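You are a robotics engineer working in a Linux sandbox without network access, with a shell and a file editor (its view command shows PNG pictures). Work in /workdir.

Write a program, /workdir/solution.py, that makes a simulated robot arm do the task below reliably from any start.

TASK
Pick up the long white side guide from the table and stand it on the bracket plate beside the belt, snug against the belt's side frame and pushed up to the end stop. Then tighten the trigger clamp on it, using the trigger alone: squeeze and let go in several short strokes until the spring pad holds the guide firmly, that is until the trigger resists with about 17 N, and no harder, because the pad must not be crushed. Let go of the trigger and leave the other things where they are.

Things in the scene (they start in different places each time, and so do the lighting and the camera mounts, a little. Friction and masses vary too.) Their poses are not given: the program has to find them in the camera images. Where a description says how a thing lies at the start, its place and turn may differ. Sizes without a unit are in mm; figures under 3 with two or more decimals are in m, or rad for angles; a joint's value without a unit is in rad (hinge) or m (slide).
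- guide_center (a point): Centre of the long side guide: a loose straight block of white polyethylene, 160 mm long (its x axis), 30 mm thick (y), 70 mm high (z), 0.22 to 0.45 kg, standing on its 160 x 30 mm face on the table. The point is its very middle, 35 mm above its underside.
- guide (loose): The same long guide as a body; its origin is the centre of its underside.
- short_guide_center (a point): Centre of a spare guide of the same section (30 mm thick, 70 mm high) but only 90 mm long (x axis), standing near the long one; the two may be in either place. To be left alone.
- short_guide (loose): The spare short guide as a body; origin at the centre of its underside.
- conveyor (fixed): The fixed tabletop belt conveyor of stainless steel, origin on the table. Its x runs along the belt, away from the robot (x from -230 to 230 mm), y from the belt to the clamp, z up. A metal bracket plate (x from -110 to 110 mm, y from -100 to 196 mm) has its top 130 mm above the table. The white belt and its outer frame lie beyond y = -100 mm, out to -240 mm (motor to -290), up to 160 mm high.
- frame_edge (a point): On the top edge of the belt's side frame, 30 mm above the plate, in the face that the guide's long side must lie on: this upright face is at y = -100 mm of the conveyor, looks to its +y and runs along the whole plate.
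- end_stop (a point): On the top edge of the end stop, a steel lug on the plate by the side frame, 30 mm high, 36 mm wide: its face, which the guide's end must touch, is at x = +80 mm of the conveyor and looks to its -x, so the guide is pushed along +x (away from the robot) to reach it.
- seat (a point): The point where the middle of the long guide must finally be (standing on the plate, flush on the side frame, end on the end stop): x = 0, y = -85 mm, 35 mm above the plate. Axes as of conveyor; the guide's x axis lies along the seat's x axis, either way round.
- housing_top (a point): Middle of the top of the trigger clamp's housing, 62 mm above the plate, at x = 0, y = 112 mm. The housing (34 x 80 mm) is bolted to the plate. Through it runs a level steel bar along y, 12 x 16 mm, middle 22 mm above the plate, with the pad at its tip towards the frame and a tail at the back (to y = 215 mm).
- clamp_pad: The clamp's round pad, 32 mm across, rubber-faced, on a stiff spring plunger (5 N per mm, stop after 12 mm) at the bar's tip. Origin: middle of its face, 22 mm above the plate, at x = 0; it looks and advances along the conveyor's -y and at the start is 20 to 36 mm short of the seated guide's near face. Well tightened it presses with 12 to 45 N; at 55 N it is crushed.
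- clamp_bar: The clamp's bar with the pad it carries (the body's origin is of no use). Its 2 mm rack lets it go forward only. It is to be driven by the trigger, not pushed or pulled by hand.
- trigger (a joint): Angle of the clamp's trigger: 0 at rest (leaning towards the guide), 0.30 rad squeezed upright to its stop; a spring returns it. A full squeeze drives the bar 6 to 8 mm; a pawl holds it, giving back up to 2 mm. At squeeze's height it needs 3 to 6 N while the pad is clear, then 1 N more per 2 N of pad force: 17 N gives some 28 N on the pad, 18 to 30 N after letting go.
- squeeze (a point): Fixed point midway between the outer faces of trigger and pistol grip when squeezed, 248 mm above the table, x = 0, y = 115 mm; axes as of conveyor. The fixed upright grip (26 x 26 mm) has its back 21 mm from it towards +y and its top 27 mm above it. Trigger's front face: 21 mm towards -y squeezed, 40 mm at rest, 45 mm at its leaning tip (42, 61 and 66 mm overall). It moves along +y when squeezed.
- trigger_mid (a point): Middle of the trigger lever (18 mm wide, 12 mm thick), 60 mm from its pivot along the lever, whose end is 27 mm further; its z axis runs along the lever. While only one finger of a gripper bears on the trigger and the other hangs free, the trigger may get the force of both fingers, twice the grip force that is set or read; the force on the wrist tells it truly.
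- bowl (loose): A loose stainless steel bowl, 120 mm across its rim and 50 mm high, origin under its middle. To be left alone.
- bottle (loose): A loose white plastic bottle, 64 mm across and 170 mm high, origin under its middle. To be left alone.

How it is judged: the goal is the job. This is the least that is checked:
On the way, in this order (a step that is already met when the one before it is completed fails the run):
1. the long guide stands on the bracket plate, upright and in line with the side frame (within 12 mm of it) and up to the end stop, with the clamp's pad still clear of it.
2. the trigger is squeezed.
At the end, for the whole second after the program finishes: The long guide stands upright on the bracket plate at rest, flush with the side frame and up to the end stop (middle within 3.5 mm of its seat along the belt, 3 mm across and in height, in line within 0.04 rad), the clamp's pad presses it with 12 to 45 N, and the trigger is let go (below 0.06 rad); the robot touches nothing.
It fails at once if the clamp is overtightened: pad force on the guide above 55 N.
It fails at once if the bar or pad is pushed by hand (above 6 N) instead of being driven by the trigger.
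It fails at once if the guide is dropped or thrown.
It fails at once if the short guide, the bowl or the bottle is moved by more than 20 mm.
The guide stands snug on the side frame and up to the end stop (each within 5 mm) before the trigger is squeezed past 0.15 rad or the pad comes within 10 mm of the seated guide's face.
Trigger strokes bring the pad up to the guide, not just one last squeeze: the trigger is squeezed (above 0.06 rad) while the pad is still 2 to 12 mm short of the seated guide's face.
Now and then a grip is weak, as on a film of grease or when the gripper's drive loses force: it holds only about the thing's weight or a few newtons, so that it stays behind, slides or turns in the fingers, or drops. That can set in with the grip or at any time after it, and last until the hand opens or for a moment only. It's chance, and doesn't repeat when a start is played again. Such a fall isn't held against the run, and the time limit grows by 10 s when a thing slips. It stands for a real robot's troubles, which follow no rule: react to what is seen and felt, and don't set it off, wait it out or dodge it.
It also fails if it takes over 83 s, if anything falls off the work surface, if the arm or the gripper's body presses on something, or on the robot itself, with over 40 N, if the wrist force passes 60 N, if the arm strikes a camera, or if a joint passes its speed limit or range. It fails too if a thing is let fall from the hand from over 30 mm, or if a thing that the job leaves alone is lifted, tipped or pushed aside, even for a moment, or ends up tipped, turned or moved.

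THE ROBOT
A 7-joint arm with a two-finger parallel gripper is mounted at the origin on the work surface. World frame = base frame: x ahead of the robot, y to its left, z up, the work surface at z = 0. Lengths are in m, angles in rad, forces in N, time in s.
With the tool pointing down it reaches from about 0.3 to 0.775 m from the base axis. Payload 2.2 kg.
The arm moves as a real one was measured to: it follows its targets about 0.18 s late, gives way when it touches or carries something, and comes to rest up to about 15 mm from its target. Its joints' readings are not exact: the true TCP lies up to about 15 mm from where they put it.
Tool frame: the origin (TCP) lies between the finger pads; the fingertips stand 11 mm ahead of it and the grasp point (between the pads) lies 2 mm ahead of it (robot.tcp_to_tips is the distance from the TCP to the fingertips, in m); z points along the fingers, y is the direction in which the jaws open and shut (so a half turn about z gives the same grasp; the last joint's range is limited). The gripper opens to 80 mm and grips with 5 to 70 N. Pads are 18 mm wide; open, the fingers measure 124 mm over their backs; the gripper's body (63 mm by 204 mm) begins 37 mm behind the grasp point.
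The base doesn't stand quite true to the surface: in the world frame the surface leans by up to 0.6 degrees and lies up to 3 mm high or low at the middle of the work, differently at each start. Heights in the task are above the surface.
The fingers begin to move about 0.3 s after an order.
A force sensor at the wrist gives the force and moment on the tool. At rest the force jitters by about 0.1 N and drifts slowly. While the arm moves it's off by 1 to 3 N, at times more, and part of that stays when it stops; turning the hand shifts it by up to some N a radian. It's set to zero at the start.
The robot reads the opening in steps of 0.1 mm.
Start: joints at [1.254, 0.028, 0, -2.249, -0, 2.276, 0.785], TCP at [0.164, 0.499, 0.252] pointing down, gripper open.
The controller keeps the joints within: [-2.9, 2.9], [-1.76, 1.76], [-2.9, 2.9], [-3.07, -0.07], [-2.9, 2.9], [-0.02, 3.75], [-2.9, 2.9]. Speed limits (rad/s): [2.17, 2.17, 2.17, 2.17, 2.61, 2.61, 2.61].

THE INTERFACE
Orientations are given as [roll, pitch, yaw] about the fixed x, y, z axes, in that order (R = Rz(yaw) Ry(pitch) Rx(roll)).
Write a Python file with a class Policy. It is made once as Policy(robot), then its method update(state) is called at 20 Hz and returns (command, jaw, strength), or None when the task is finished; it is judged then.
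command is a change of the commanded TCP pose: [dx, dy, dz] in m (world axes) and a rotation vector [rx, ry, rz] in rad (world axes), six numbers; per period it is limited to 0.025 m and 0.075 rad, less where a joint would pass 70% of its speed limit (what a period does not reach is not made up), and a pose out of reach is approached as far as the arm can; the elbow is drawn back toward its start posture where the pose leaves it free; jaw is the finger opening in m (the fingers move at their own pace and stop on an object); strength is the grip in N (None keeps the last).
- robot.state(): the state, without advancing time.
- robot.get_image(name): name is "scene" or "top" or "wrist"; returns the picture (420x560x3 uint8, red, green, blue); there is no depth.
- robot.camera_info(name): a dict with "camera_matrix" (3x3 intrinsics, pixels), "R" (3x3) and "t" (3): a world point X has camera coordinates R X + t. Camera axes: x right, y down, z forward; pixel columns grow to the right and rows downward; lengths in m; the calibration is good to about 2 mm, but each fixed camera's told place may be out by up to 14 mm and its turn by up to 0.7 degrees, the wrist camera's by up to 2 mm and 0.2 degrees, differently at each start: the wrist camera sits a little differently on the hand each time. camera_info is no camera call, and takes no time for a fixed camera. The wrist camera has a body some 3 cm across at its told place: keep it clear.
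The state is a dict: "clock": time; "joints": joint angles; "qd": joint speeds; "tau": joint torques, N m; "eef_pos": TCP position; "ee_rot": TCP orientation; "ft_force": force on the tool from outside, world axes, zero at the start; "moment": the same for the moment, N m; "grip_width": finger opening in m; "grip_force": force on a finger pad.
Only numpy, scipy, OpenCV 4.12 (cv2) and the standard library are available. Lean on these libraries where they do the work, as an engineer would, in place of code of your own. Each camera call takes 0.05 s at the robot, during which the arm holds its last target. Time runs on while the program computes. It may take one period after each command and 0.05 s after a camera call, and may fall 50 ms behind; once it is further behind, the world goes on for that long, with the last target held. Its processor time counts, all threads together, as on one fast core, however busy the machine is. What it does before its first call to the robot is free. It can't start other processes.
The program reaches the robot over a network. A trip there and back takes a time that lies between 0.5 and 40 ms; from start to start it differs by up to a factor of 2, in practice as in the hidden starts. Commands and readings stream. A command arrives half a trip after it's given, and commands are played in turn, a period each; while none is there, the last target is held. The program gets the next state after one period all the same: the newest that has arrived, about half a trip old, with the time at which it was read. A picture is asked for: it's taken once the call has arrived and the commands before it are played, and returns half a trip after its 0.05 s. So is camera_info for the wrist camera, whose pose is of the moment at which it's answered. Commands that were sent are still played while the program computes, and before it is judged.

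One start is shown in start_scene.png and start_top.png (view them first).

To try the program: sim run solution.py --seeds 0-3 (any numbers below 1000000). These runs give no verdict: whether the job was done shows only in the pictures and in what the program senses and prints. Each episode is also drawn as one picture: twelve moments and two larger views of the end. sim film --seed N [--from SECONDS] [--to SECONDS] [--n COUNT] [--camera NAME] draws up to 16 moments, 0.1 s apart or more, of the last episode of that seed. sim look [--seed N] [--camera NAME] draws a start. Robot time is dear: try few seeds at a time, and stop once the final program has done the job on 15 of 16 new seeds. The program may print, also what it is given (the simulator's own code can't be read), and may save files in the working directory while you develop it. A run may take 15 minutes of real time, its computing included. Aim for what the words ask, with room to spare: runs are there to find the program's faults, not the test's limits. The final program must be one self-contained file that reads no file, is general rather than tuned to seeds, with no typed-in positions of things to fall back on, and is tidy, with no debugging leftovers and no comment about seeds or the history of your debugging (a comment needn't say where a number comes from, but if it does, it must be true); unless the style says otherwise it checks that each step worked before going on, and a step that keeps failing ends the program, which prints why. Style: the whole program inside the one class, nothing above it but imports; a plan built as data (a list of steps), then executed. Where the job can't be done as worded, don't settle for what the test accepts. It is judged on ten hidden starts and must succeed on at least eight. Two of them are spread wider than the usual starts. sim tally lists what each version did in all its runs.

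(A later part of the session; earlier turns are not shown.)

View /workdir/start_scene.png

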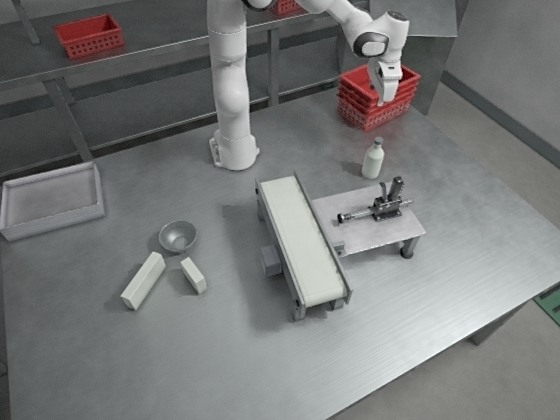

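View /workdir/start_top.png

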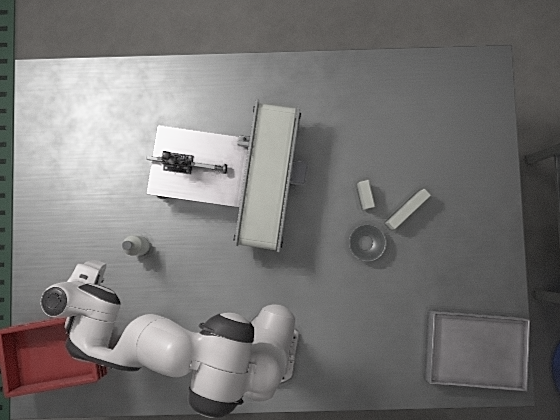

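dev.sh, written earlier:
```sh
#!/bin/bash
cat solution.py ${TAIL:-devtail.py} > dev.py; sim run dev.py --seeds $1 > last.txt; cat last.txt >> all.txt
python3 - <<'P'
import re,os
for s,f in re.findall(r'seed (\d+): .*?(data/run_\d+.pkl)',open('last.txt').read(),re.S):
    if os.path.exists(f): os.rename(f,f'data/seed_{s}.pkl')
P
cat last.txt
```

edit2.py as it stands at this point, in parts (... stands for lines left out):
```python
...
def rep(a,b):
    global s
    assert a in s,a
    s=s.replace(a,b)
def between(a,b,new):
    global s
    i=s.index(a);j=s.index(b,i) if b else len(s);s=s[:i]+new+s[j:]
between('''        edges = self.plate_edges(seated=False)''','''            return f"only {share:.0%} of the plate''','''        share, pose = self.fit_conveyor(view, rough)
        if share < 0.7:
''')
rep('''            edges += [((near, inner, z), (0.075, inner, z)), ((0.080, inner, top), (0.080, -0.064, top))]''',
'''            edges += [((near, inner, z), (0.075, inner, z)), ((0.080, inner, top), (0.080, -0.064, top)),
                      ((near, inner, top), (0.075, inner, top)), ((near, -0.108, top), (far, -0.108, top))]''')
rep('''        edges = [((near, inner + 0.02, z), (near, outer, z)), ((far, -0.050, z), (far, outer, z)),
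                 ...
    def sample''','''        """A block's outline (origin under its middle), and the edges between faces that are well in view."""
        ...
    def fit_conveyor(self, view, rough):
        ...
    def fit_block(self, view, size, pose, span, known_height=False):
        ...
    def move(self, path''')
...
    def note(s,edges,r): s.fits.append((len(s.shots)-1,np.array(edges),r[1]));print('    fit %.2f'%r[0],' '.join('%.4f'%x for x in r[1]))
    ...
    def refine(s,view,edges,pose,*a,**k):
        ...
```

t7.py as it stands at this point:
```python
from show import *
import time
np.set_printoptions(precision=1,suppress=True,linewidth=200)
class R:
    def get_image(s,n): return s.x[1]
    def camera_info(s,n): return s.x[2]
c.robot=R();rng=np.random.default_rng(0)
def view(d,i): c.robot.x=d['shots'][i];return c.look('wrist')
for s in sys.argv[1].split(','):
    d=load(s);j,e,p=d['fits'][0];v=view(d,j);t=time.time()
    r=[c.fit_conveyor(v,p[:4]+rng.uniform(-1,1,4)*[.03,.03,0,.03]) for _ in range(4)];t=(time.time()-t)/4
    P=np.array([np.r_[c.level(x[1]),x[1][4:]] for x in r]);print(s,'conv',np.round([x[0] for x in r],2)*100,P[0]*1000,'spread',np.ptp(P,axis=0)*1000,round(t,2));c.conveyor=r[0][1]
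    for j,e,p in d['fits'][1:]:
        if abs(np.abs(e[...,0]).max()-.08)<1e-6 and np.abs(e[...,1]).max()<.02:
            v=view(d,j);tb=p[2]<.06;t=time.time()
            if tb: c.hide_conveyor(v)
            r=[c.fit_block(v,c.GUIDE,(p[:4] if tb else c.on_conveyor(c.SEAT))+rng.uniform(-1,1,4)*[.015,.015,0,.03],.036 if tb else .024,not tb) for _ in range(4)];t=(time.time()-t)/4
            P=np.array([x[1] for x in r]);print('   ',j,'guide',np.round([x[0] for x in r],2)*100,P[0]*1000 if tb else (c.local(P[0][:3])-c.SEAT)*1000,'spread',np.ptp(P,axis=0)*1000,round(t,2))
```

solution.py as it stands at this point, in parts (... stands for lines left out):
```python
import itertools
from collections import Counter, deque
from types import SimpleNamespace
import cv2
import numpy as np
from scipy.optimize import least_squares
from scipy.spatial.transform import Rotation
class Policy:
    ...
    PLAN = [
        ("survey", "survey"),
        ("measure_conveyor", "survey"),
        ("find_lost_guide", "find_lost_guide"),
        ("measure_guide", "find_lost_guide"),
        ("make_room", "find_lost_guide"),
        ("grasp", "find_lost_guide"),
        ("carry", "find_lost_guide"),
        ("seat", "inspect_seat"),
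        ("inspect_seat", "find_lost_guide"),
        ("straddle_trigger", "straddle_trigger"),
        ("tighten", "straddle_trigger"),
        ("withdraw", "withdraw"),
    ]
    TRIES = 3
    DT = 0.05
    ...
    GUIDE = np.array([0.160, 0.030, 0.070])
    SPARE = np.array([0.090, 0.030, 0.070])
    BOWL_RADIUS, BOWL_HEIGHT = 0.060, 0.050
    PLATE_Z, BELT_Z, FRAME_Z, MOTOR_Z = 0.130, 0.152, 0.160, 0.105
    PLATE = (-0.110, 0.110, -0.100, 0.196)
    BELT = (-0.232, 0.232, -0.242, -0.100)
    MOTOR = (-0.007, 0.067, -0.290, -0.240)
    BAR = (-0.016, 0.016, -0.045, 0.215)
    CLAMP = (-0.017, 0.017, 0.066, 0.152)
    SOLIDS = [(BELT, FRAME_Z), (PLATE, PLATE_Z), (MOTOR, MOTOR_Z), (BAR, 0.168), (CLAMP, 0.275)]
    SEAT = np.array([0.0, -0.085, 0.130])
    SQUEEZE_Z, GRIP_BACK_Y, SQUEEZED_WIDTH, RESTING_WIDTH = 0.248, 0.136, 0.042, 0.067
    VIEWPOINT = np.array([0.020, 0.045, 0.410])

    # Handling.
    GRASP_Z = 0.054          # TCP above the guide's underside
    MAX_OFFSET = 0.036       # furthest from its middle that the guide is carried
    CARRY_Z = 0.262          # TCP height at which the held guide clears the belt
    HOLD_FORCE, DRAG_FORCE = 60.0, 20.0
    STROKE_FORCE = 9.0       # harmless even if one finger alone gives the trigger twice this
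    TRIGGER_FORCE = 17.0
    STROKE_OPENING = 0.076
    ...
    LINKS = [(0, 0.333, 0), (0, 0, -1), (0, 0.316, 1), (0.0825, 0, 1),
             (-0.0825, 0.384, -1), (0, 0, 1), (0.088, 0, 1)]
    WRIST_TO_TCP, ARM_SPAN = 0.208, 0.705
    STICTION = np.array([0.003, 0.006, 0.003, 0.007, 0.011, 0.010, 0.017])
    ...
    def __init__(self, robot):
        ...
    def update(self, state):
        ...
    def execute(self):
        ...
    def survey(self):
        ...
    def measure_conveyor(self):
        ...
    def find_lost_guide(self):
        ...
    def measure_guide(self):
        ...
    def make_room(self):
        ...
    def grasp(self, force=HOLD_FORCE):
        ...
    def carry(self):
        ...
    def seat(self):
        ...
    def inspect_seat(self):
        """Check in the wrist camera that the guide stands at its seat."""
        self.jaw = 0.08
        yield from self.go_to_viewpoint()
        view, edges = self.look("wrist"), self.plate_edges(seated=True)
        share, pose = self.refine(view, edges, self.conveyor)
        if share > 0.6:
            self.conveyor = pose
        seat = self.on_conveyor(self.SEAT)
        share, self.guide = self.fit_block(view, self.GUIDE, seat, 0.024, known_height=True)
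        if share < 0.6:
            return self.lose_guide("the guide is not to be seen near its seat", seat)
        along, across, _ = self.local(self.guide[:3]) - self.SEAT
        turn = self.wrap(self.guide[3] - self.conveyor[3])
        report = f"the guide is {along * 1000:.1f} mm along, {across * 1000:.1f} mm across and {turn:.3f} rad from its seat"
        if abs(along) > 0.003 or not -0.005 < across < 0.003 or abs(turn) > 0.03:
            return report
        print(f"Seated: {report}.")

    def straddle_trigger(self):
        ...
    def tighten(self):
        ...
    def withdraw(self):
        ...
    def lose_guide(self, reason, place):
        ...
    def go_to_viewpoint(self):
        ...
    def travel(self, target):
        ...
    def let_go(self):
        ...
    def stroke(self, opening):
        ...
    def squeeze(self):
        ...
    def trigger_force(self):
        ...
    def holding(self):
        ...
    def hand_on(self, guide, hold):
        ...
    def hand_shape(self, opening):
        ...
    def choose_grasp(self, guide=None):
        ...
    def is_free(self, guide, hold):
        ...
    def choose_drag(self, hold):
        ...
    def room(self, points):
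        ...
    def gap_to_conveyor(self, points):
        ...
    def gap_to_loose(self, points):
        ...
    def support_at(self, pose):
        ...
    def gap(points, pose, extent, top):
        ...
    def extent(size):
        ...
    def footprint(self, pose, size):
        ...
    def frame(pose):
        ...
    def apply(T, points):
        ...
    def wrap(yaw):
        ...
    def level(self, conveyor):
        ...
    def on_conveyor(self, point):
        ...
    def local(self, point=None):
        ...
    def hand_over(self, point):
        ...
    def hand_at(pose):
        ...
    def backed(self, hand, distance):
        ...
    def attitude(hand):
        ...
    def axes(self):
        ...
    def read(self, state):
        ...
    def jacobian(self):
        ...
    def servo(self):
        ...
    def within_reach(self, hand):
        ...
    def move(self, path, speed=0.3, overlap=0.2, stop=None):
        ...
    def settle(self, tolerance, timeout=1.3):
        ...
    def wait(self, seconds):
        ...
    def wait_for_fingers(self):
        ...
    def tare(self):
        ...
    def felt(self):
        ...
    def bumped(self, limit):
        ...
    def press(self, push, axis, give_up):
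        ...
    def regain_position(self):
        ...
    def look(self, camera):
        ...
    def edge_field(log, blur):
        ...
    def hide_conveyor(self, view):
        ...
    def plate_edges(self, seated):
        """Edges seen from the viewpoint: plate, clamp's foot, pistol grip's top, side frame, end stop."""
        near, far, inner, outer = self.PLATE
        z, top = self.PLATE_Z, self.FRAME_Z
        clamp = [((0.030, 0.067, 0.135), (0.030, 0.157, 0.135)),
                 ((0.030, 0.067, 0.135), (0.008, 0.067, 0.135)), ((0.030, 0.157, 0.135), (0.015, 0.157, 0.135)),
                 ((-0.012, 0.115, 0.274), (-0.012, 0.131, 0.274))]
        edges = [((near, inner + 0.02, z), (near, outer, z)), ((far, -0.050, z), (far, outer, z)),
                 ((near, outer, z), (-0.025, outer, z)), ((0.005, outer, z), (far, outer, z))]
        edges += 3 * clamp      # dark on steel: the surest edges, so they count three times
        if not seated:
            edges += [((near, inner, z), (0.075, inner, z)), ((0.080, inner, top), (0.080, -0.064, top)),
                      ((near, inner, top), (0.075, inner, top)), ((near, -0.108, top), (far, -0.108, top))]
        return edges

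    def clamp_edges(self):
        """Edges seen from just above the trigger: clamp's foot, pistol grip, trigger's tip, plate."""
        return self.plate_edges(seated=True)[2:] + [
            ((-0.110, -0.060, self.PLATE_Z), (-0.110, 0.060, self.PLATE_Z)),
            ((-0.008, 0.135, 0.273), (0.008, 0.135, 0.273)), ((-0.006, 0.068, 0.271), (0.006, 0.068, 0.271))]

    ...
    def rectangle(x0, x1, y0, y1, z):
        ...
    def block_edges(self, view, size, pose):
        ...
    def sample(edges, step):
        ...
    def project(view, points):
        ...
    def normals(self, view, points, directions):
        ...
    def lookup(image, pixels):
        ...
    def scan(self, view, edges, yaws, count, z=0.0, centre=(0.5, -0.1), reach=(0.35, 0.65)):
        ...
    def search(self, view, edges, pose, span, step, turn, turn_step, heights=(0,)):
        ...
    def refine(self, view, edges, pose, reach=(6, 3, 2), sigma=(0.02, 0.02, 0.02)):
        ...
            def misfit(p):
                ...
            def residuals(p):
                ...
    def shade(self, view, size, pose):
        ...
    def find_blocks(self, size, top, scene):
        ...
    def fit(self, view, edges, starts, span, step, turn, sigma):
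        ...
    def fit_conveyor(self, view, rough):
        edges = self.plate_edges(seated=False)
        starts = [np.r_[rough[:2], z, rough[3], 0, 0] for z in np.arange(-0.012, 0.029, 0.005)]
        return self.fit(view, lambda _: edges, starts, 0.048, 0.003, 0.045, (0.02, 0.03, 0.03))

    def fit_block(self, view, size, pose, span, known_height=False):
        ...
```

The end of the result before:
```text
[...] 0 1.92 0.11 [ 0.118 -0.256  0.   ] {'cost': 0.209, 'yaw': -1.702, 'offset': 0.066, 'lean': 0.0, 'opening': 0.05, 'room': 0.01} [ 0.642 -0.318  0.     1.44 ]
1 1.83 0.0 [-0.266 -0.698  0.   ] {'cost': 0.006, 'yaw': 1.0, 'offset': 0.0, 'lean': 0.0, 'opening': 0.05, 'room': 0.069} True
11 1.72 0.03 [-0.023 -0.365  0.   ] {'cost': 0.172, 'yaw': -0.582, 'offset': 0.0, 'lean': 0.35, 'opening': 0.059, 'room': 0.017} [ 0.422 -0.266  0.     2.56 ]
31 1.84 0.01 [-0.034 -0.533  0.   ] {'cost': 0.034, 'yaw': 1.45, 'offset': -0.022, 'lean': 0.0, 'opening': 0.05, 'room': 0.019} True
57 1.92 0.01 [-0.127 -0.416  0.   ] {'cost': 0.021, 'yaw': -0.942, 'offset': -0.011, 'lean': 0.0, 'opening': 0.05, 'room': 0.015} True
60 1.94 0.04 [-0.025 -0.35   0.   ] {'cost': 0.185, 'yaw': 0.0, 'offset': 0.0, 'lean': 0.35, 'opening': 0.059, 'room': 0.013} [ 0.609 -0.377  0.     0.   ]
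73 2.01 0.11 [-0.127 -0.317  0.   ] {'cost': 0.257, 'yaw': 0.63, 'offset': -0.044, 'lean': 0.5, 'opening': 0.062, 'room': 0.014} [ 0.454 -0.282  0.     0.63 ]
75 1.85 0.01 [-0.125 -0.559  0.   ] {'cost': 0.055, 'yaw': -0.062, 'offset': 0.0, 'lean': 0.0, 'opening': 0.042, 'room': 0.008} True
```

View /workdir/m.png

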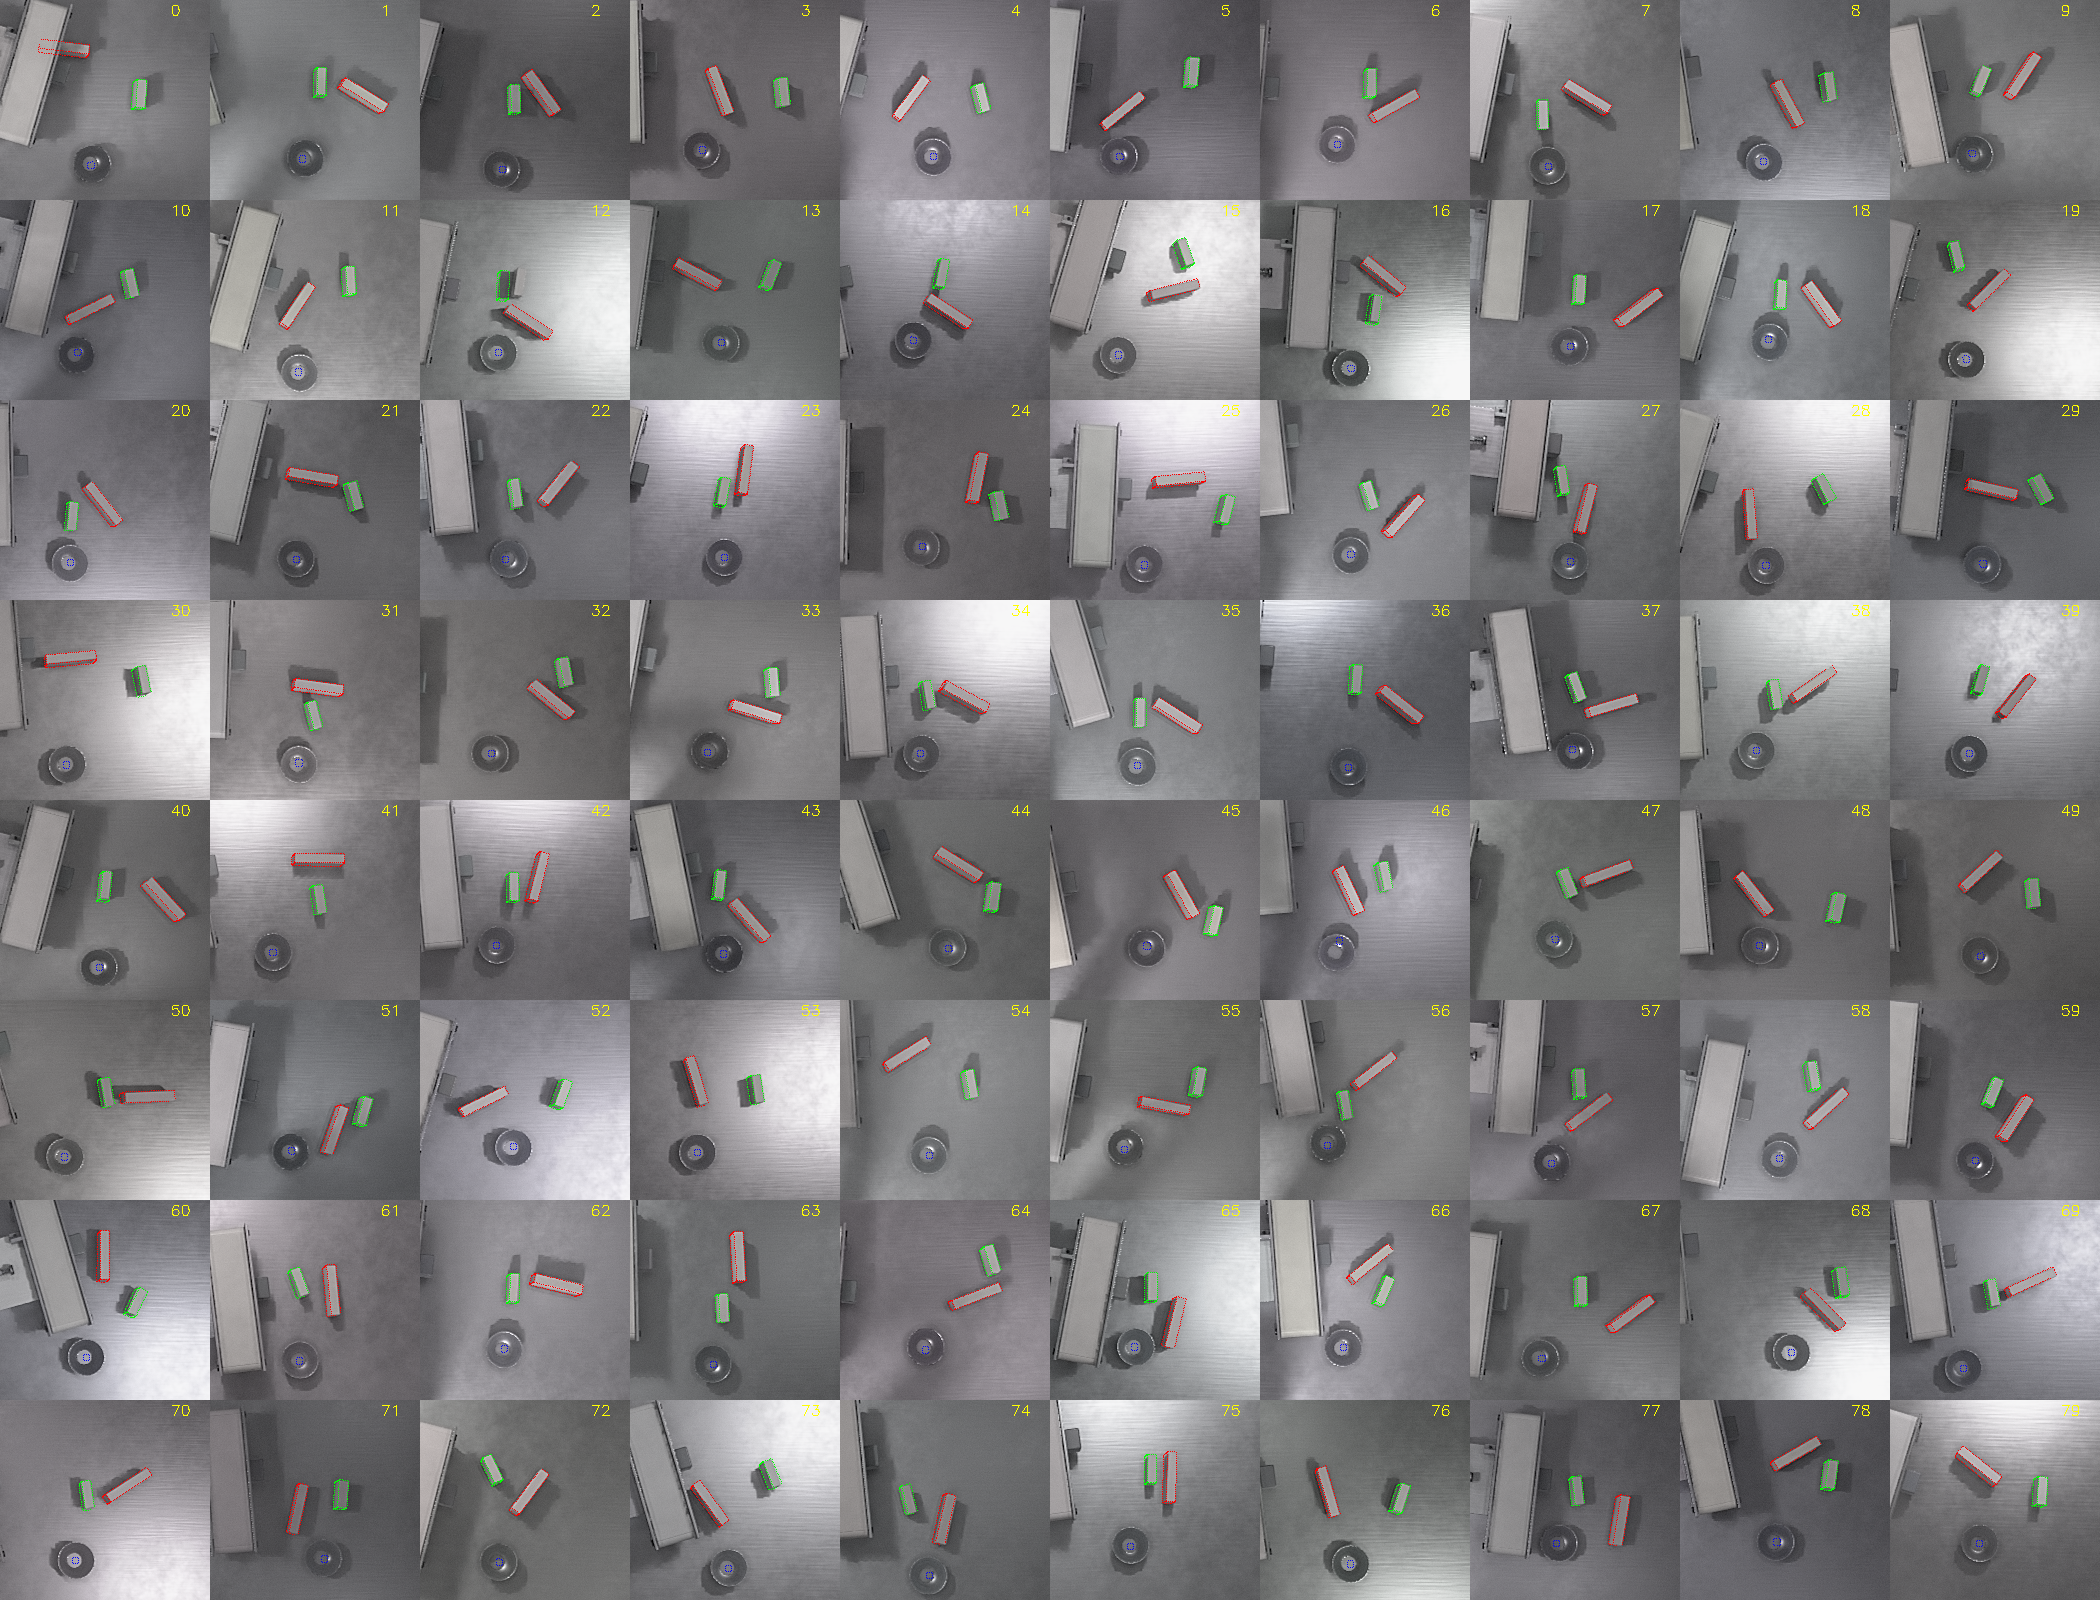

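```bash
cd /workdir; cat > edit3.py <<'E'
exec(open('edit2.py').read().split("between('''        edges")[0])
rep('''                 ((-0.012, 0.115, 0.274), (-0.012, 0.131, 0.274))]
''','''                 ((-0.012, 0.115, 0.274), (-0.012, 0.131, 0.274)), ((-0.008, 0.135, 0.273), (0.008, 0.135, 0.273))]
''')
rep('''            ((-0.008, 0.135, 0.273), (0.008, 0.135, 0.273)), ((-0.006''','''            ((-0.006''')
rep('''        starts = [np.r_[rough[:2], z, rough[3], 0, 0] for z in np.arange(-0.012, 0.029, 0.005)]
        return self.fit(view, lambda _: edges, starts, 0.048, 0.003, 0.045, (0.02, 0.03, 0.03))''',
'''        _, rough = self.search(view, edges, rough, 0.051, 0.003, 0.045, 0.015, np.arange(-0.010, 0.026, 0.007))
        plate = np.array([0, 0, self.PLATE_Z])
        starts = []
        for dz, roll, pitch in itertools.product((-0.008, -0.004, 0, 0.004, 0.008), (-0.015, 0, 0.015), (-0.025, 0, 0.025)):
            start = np.r_[rough + [0, 0, dz, 0], roll, pitch]
            start[:3] += rough[:3] + plate + [0, 0, dz] - self.apply(self.frame(start), plate)
            starts.append(start)
        return self.fit(view, lambda _: edges, starts, 0.006, 0.001, 0.015, (0.02, 0.015, 0.02))''')
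rep('''            start = np.r_[rough + [0, 0, dz, 0], roll, pitch]
            start[:3] += rough[:3] + plate + [0, 0, dz] - self.apply(self.frame(start), plate)
''','''            start = np.r_[0, 0, 0, rough[3], roll, pitch]
            start[:3] = rough[:3] + plate + [0, 0, dz] - self.apply(self.frame(start), plate)
''')
open('solution.py','w').write(s)
E
python3 edit3.py; export OMP_NUM_THREADS=1; python3 t7.py 0,1,2,3,11,12,18,60,73 | grep -v '  3 guide'
cat > t8.py <<'E'
exec(open('t7.py').read().split('for s in sys')[0])
T=[]
for s in sys.argv[1].split(','):
    d=load(s);j,e,p=d['fits'][0];v=view(d,j);sh,p=c.fit_conveyor(v,p[:4]);d['fits']=[(j,np.array(c.plate_edges(False)),p)];T.append(tile(d,j,2)[40:580,170:1060])
cv2.imwrite('m.png',np.vstack([np.hstack(T[i:i+2]) for i in range(0,len(T),2)])[...,::-1])
E
python3 t8.py 0,3,18,73,11,12
```

View /workdir/m.png

```text
0 conv [88. 88. 88. 87.] [ 619.9   38.2   13.2 -277.2    5.1  -15.8] spread [0.1 0.  0.  0.7 1.5 1.8] 0.94
    4 guide [100. 100. 100. 100.] [ 644.3 -326.6    9.3 1431. ] spread [0.  0.  0.1 0.2] 0.28
    6 guide [86. 85. 84. 84.] [-0.8  1.1 -0.2] spread [0.  0.  0.  0.3] 0.06
1 conv [96. 96. 96. 96.] [575.2 228.4   9.4 279.7  -6.   -8.6] spread [0.  0.  0.  0.2 0.6 0.8] 0.9
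    4 guide [78. 77. 78. 79.] [-1.3 -1.4 -0.1] spread [0.  0.  0.  0.3] 0.07
    5 guide [81. 74. 75. 78.] [-4.6 -0.9 -0.2] spread [2.8 0.8 0.1 2. ] 0.06
    6 guide [72. 73. 74. 73.] [-1.3 -1.5 -0.1] spread [0.  0.  0.  0.3] 0.06
2 conv [97. 97. 97. 97.] [ 565.2  188.9    9.8 -235.8    6.4  -20.1] spread [0.  0.  0.  0.1 0.1 0.3] 0.89
    4 guide [93. 91. 88. 87.] [-0.3  0.3 -0.2] spread [0.  0.  0.  0.4] 0.07
3 conv [85. 85. 84. 84.] [547.8 205.3   8.7  56.5   2.9 -27.8] spread [0.  0.  0.1 0.3 1.1 0.1] 0.95
    4 guide [82. 81. 83. 82.] [ 0.   0.1 -0.2] spread [0.  0.1 0.  0.3] 0.07
11 conv [91. 91. 91. 91.] [ 605.7   52.4    6.6 -272.1   -6.6  -24.3] spread [0.  0.  0.  0.1 1.  0.1] 0.96
    7 guide [100. 100. 100. 100.] [ 473.3 -292.1    4.5 2545. ] spread [0.  0.  0.  0.1] 0.32
    11 guide [100. 100. 100. 100.] [ 472.6 -291.8    2.6 2549.3] spread [0.  0.  0.  0.1] 0.32
12 conv [98. 98. 98. 98.] [ 547.   139.    11.7 -182.4   -4.   -27.3] spread [0.  0.  0.1 0.1 1.4 0.9] 1.07
    4 guide [76. 76. 77. 76.] [ 0.1 -0.7 -0. ] spread [0.  0.  0.  0.4] 0.06
    5 guide [64. 89. 73. 63.] [-5.1 -0.7 -0.1] spread [ 1.9  0.5  0.  10.2] 0.07
    6 guide [77. 77. 77. 77.] [ 0.2  3.  -0.1] spread [0.  0.  0.  0.3] 0.06
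    7 guide [77. 97. 78. 90.] [-4.7  3.7 -0.1] spread [1.7 0.5 0.  4.7] 0.07
    8 guide [78. 78. 78. 78.] [-0.  -2.  -0.1] spread [0.  0.1 0.  0.5] 0.06
18 conv [84. 83. 83. 83.] [ 544.1  112.2   12.5 -242.5    5.4  -26.2] spread [0.  0.  0.  0.1 0.5 0.3] 0.95
    4 guide [76. 75. 76. 75.] [-0.3 -0.5 -0. ] spread [0.  0.  0.  0.4] 0.06
60 conv [95. 95. 95. 95.] [546.6 -21.3   9.  302.2 -17.9 -15.6] spread [0.  0.  0.  0.1 0.4 0.2] 0.92
    5 guide [60. 42. 44. 80.] [30.   6.7 -0.4] spread [ 45.8   4.7   0.1 119.9] 0.07
73 conv [95. 96. 96. 96.] [504.9  83.3  11.5 299.7 -13.4 -23.5] spread [0.  0.  0.  0.2 0.8 0.3] 0.96
    7 guide [100. 100. 100. 100.] [ 462.  -257.8   10.2  679.2] spread [0.  0.  0.1 0.5] 0.33
    11 guide [100. 100. 100. 100.] [ 463.7 -254.6   10.3  706.6] spread [0.  0.  0.1 0.1] 0.33
    13 guide [51. 43. 57. 49.] [-7.3  3.3  0.2] spread [ 25.7  27.7   0.1 114.1] 0.07
```

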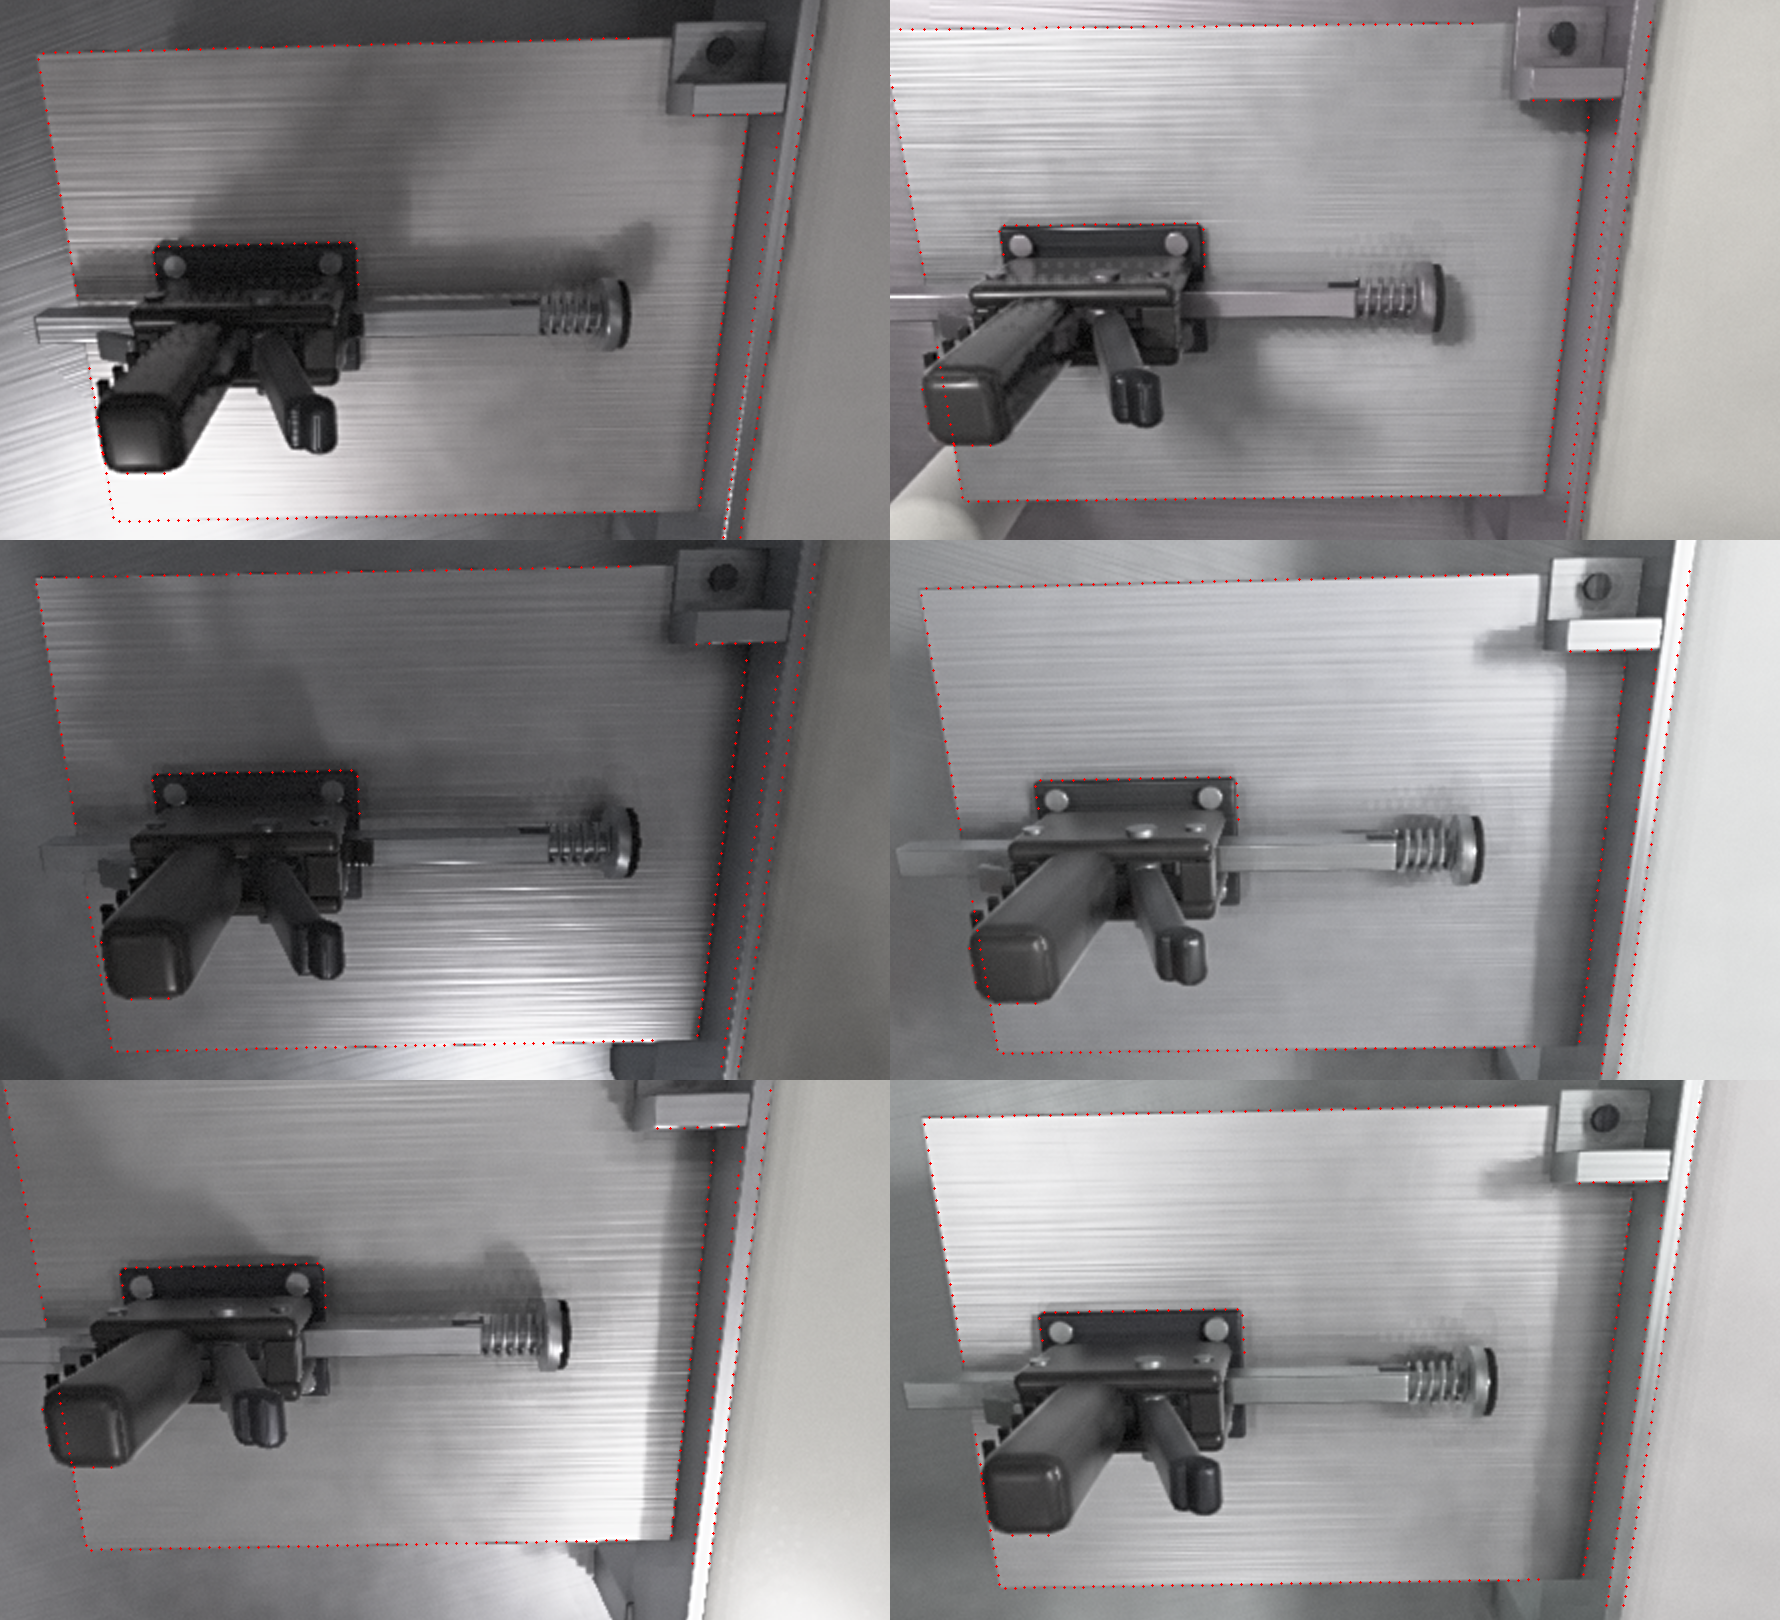

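```bash
cd /workdir; sed -i 's/VIEWPOINT = np.array(\[0.020, 0.045, 0.410\])/VIEWPOINT = np.array([0.028, 0.045, 0.415])/; s/-0.005 < across < 0.003 /-0.005 < across < 0.0035 /' solution.py; ./dev.sh 11,60,73,75
```

```text
seed 11: ran (49.78 s, 1.9 s of it while the program computed)
  peaks (forces smoothed over 0.04 s; joint_speed as a share of its limit): {'wrist_N': 10.75, 'joint_speed': 0.41}
  printed:
    data/run_1799225411163326.pkl
        fit 0.91 0.6082 0.0505 0.0066 -0.2728 -0.0056 -0.0225
        0.0-  4.7 measure_conveyor r=None loc=[  2.   45.2 408. ] err=[-0.8  2.3 -0.7] F=[-0.5  0.1 -0.1] w=80.1 g=0.0
        fit 1.00 0.4706 -0.2903 0.0011 2.5583 0.0006 0.0015
        4.7-  7.3 measure_guide r=None loc=[ -30.  -369.3  227.5] err=[-4.9 -1.8 -1.1] F=[-0.3 -0.7 -0.4] w=80.1 g=0.0
        7.3- 12.2 grasp r=None loc=[ -70.6 -355.6   49. ] err=[ 0.4 -0.3  0.9] F=[-0.1  0.4  0.4] w=29.7 g=59.7
       12.2- 16.2 carry r=None loc=[-53.2 -73.5 229.9] err=[ 1.6 -0.7 -6. ] F=[ 0.2 -0.5 -4.3] w=29.6 g=60.0
       17.6- 17.9 press r=True loc=[-55.3 -73.7 195.8] err=[ 0.3 -0.7  5.6] F=[-0.2 -0.2  3.9] w=29.6 g=60.0
       17.9- 19.0 press r=True loc=[-53.6 -80.1 195.6] err=[4.9 9.6 5.3] F=[-2.4  5.8  4.8] w=29.6 g=60.0
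       19.0- 21.0 press r=True loc=[-34.5 -80.2 198.1] err=[-13.    9.3   6.8] F=[-7.6  3.7  5.9] w=29.6 g=60.0
       16.2- 22.6 seat r=None loc=[-30.5 -78.9 240. ] err=[ 3.4  0.7 -8.1] F=[-0.1 -0.5  3.1] w=50.0 g=0.0
        fit 0.98 0.6084 0.0482 0.0050 -0.2753 -0.0104 -0.0238
        fit 0.86 0.5808 -0.0314 0.1358 -0.2815 -0.0104 -0.0238
    Seated: the guide is -1.8 mm along, -0.5 mm across and -0.006 rad from its seat.
       22.6- 24.8 inspect_seat r=None loc=[ 27.   43.6 417.7] err=[-1.  -1.4  0.8] F=[-0.6 -0.3  3.7] w=80.1 g=0.0
        fit 0.99 0.6086 0.0528 0.0067 -0.2667 -0.0071 -0.0202
       24.8- 30.5 straddle_trigger r=None loc=[  0.6 102.5 246.7] err=[ 0.6 -0.2 -1.3] F=[-0.  0.  0.] w=80.1 g=0.0
       40.0- 40.8 squeeze r=None loc=[ -1.2 117.5 248.8] err=[-5.  -2.4  0.6] F=[2.9 1.  0.4] w=41.6 g=17.7
       42.3- 44.1 squeeze r=None loc=[ -0.8 114.9 249.5] err=[-7.4 -1.9  1. ] F=[2.5 0.2 1. ] w=46.8 g=17.5
    Tight: the trigger stands against 17.4 N on stroke 7.
       30.5- 44.8 tighten r=None loc=[  1.1 104.1 245.9] err=[ 1.3  0.5 -2. ] F=[0. 0. 0.] w=74.0 g=0.0
       44.8- 46.7 withdraw r=None loc=[ -3.2 100.4 325.8] err=[-5.2 -1.  -2.2] F=[ 0.3 -0.3  0.3] w=80.1 g=0.0
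    Done at 48.4 s.
seed 60: ran (55.95 s, 2.21 s of it while the program computed)
  peaks (forces smoothed over 0.04 s; joint_speed as a share of its limit): {'wrist_N': 9.46, 'joint_speed': 0.55}
  printed:
    data/run_1799225411128054.pkl
        fit 0.96 0.5492 -0.0230 0.0090 0.3019 -0.0171 -0.0149
        0.0-  4.6 measure_conveyor r=None loc=[ 38.4  47.  405.5] err=[-0.8  0.9 -0.9] F=[-0.3 -0.1 -0.2] w=80.1 g=0.0
        fit 1.00 0.6190 -0.3655 0.0098 0.0261 -0.0009 -0.0018
        4.6-  8.0 measure_guide r=None loc=[ -20.9 -353.8  223.2] err=[ 1.3 -0.9 -1.1] F=[-0.4  0.  -0.2] w=80.1 g=0.0
        8.0- 13.6 grasp r=None loc=[ -34.8 -347.1   49. ] err=[-0.7  1.3 -0.5] F=[ 0.2  0.2 -1.6] w=37.7 g=15.6
        fit 0.95 0.6023 -0.3902 0.0092 0.0280 0.0003 -0.0032
       16.4- 18.3 measure_guide r=None loc=[ -58.6 -374.8  224.7] err=[-3.6 -5.9 -0.7] F=[-0.1 -0.2  1.6] w=59.1 g=0.0
        8.0- 18.3 make_room r=None loc=[ -58.6 -374.8  224.7] err=[-3.6 -5.9 -0.7] F=[-0.1 -0.2  1.6] w=59.1 g=0.0
       18.3- 23.3 grasp r=None loc=[ -78.1 -361.3   49.4] err=[1.  0.2 0.1] F=[0.2 0.4 0.9] w=29.7 g=59.4
       23.3- 26.8 carry r=None loc=[-43.2 -73.9 232.7] err=[ 1.   0.2 -3.2] F=[ 0.4 -0.7 -3.1] w=29.7 g=59.4
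       28.4- 29.5 press r=True loc=[-45.  -73.4 181.9] err=[ 0.2 -0.4  7. ] F=[-1.3  0.6  4.3] w=29.7 g=59.4
       29.5- 30.6 press r=True loc=[-46.6 -77.9 181.9] err=[-4.7  9.9  6.4] F=[-1.4  5.7  5.1] w=29.7 g=59.2
       30.6- 32.3 press r=True loc=[-25.9 -77.7 182. ] err=[-12.9   5.7   4.5] F=[-7.4  4.6  4.7] w=29.7 g=59.3
       26.8- 33.9 seat r=None loc=[-19.9 -81.7 222.5] err=[ 6.1 -1.5 -9.3] F=[-1.1  0.5  2.4] w=50.0 g=0.0
        fit 0.98 0.5479 -0.0248 0.0081 0.3026 -0.0208 -0.0115
        fit 0.80 0.5704 -0.1051 0.1398 0.3058 -0.0206 -0.0115
    Seated: the guide is -0.9 mm along, -1.1 mm across and 0.003 rad from its seat.
       33.9- 35.6 inspect_seat r=None loc=[ 30.   48.8 421.5] err=[0.2 4.5 5.3] F=[-0.1  0.6  2.9] w=80.1 g=0.0
        fit 0.88 0.5505 -0.0195 0.0098 0.3165 -0.0191 -0.0133
       35.6- 40.7 straddle_trigger r=None loc=[  1.3 102.1 246.6] err=[ 1.4 -0.  -1.4] F=[ 0.   0.2 -0.1] w=80.1 g=0.0
       46.8- 47.6 squeeze r=None loc=[ -1.2 119.2 248.4] err=[ 0.3  0.2 -0.2] F=[-1.9  0.   1. ] w=41.9 g=17.1
       49.0- 50.3 squeeze r=None loc=[ -1.2 115.  248.7] err=[ 1.5 -1.4 -0.8] F=[-0.3  0.3  2.5] w=50.0 g=17.5
    Tight: the trigger stands against 17.4 N on stroke 5.
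       40.7- 51.0 tighten r=None loc=[ -2.8 104.6 248.1] err=[-2.6 -1.2  0. ] F=[0. 0. 0.] w=72.1 g=0.0
       51.0- 52.9 withdraw r=None loc=[  4.3 104.5 330.9] err=[2.6 2.1 2.9] F=[-0.   0.6  0.8] w=80.1 g=0.0
    Done at 54.5 s.
seed 73: ran (67.0 s, 2.77 s of it while the program computed)
  peaks (forces smoothed over 0.04 s; joint_speed as a share of its limit): {'wrist_N': 9.88, 'joint_speed': 0.48}
  printed:
    data/run_1799225411189240.pkl
        fit 0.94 0.5084 0.0822 0.0114 0.2999 -0.0151 -0.0233
        0.0-  4.2 measure_conveyor r=None loc=[ 24.7  51.6 402.7] err=[-1.6  2.9 -1.2] F=[-0.1  0.1 -0.1] w=80.1 g=0.0
        fit 1.00 0.4631 -0.2589 0.0085 0.6432 -0.0004 -0.0003
        4.2-  7.3 measure_guide r=None loc=[-125.6 -312.3  231.1] err=[1.1 3.6 2.9] F=[ 0.1  0.4 -0.3] w=80.1 g=0.0
        7.3- 13.5 grasp r=None loc=[-193.9 -332.7   52.9] err=[ 0.9 -0.6  2.4] F=[0.4 0.  1. ] w=40.4 g=17.5
        fit 1.00 0.4590 -0.2910 0.0100 0.6582 -0.0176 -0.0019
       15.9- 17.9 measure_guide r=None loc=[-151.5 -346.8  223.4] err=[ 2.2 -4.  -2.1] F=[-0.7 -0.  -1. ] w=62.0 g=0.0
        7.3- 17.9 make_room r=None loc=[-151.5 -346.8  223.4] err=[ 2.2 -4.  -2.1] F=[-0.7 -0.  -1. ] w=62.0 g=0.0
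       17.9- 22.6 grasp r=None loc=[-188.  -354.3   52.5] err=[-0.1 -1.2  1. ] F=[-0.1  0.2  1.7] w=29.7 g=59.1
       22.6- 23.1 carry r=the guide slipped out of the hand loc=[-186.8 -355.9   85.2] err=[  0.7  -2.1 -29.6] F=[-0.2  0.3 -3.1] w=24.7 g=0.0
    23.1 s, carry: the guide slipped out of the hand
       23.1- 24.9 find_lost_guide r=None loc=[-138.8 -359.8  400.6] err=[0.3 1.1 2.6] F=[ 0.2 -0.5 -0.8] w=80.1 g=0.0
        fit 1.00 0.4628 -0.2939 0.0109 0.6543 -0.0191 -0.0023
       24.9- 26.7 measure_guide r=None loc=[-150.8 -348.8  210.6] err=[ 1.5  1.7 -9.7] F=[ 0.  -0.4 -2.2] w=80.1 g=0.0
       26.7- 31.9 grasp r=None loc=[-185.4 -356.4   53. ] err=[-0.6  0.4  0.6] F=[-0.2  0.4  1.3] w=29.7 g=59.2
       31.9- 36.0 carry r=None loc=[-52.5 -75.  235.1] err=[ 2.5 -0.5 -0.8] F=[ 0.2 -0.2 -3.7] w=29.7 g=59.2
       37.5- 38.5 press r=True loc=[-55.  -73.3 184.7] err=[1.  0.  6.6] F=[-0.6 -0.   4.2] w=29.7 g=59.2
       38.5- 39.6 press r=True loc=[-56.7 -79.9 184.8] err=[-3.6  9.3  6.4] F=[-0.3  6.1  5. ] w=29.7 g=58.9
       39.6- 41.2 press r=True loc=[-39.9 -80.3 186.2] err=[-14.9   4.7   4. ] F=[-7.6  4.5  5.6] w=29.7 g=59.0
       36.0- 42.8 seat r=None loc=[-33.9 -81.9 218. ] err=[  5.3   0.4 -18. ] F=[ 0.4 -0.3  2.3] w=50.0 g=0.0
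        fit 0.96 0.5076 0.0818 0.0096 0.2991 -0.0162 -0.0222
        fit 0.83 0.5288 -0.0002 0.1410 0.2974 -0.0162 -0.0223
    Seated: the guide is -0.9 mm along, -1.7 mm across and -0.002 rad from its seat.
       42.8- 44.9 inspect_seat r=None loc=[ 27.6  42.6 416.1] err=[-0.1 -2.3 -0.8] F=[ 0.2 -0.5  2.7] w=80.1 g=0.0
        fit 1.00 0.5087 0.0857 0.0116 0.3063 -0.0138 -0.0231
       44.9- 48.7 straddle_trigger r=None loc=[ -0.5 102.4 246.5] err=[-0.4 -0.3 -1.5] F=[ 0.  -0.1  0. ] w=80.1 g=0.0
       58.1- 58.9 squeeze r=None loc=[ -0.6 117.1 248.1] err=[-0.8 -1.   0.3] F=[ 1.4  0.4 -1.9] w=42.3 g=17.2
       60.4- 61.7 squeeze r=None loc=[  0.4 112.5 248.4] err=[-0.3 -2.3  0.3] F=[ 3.3  0.4 -1.5] w=51.5 g=17.6
    Tight: the trigger stands against 17.4 N on stroke 7.
       48.7- 62.4 tighten r=None loc=[ -0.2 104.3 247.6] err=[-0.5  1.  -0.4] F=[0. 0. 0.] w=72.4 g=0.0
       62.4- 63.9 withdraw r=None loc=[  2.7 101.7 332.1] err=[ 0.8 -0.1  4.1] F=[-0.2  0.1 -0.1] w=80.1 g=0.0
    Done at 65.5 s.
seed 75: ran (47.93 s, 1.9 s of it while the program computed)
  peaks (forces smoothed over 0.04 s; joint_speed as a share of its limit): {'wrist_N': 9.65, 'joint_speed': 0.36}
  printed:
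    data/run_1799225411257813.pkl
        fit 0.98 0.6350 0.1699 0.0093 0.1215 -0.0098 -0.0222
        0.0-  4.4 measure_conveyor r=None loc=[  4.3  51.3 405.2] err=[-1.2  3.4 -1. ] F=[0.  0.1 0.2] w=80.1 g=0.0
        fit 1.00 0.5516 -0.4138 0.0048 3.0728 -0.0007 0.0008
        fit 0.78 0.5786 -0.3509 0.0047 3.0868 0.0066 0.0231
        4.4-  8.2 measure_guide r=None loc=[-121.7 -552.9  227.5] err=[3.8 6.3 0.2] F=[0.4 0.  0.2] w=80.1 g=0.0
        8.2- 13.6 grasp r=None loc=[-153.3 -568.6   46.1] err=[-1.   1.1 -1.2] F=[-0.2  0.6  0.3] w=29.7 g=59.7
       13.6- 18.7 carry r=None loc=[-18.5 -75.4 235.8] err=[ 3.5 -1.5 -0.1] F=[ 0.3 -0.5 -3. ] w=29.7 g=59.7
       20.3- 21.6 press r=True loc=[-22.4 -72.9 179.4] err=[0.7 0.1 7.7] F=[-0.8  0.4  4.3] w=29.7 g=59.6
       21.6- 22.9 press r=True loc=[-22.2 -81.2 179.2] err=[-0.7 12.6  6.5] F=[0.6 5.9 3.1] w=29.6 g=59.6
       22.9- 24.7 press r=True loc=[ -6.8 -81.3 180.7] err=[-16.5   7.3   7.4] F=[-7.6  3.9  5.7] w=29.6 g=59.6
       18.7- 26.2 seat r=None loc=[ -3.3 -82.9 224.1] err=[ 2.7 -0.9 -6.5] F=[-0.5  0.8  2.3] w=42.0 g=0.0
        fit 0.97 0.6349 0.1699 0.0062 0.1187 -0.0096 -0.0216
        fit 0.74 0.6410 0.0847 0.1370 0.1078 -0.0096 -0.0216
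    Seated: the guide is -1.2 mm along, -1.5 mm across and -0.011 rad from its seat.
       26.2- 28.4 inspect_seat r=None loc=[ 27.   42.7 417.6] err=[-0.5 -2.5 -0.5] F=[0.3 0.  2.6] w=80.1 g=0.0
        fit 1.00 0.6341 0.1734 0.0083 0.1252 -0.0063 -0.0178
       28.4- 33.5 straddle_trigger r=None loc=[  0.2 101.5 247. ] err=[ 0.3 -1.  -1. ] F=[ 0.5  0.1 -0.2] w=80.1 g=0.0
       39.6- 40.4 squeeze r=None loc=[ -0.8 116.4 248.3] err=[-4.  -1.7  0.5] F=[ 3.7  1.3 -0.3] w=42.0 g=17.6
       41.9- 43.2 squeeze r=None loc=[  0.4 110.7 248.4] err=[-2.8 -3.5  0.5] F=[ 5.2  0.3 -0.2] w=53.4 g=17.7
    Tight: the trigger stands against 17.6 N on stroke 5.
       33.5- 43.9 tighten r=None loc=[  1.3 105.  247.7] err=[ 1.   2.8 -0.3] F=[0. 0. 0.] w=72.8 g=0.0
       43.9- 45.4 withdraw r=None loc=[ -3.5 101.  332.3] err=[-4.9 -1.5  4.2] F=[0.5 0.2 0.2] w=80.1 g=0.0
    Done at 46.5 s.
seed 11 drawn, picture: /workdir/pics/film_100_11.png
seed 60 drawn, picture: /workdir/pics/film_100_60.png
seed 73 drawn, picture: /workdir/pics/film_100_73.png
seed 75 drawn, picture: /workdir/pics/film_100_75.png
4 run
```

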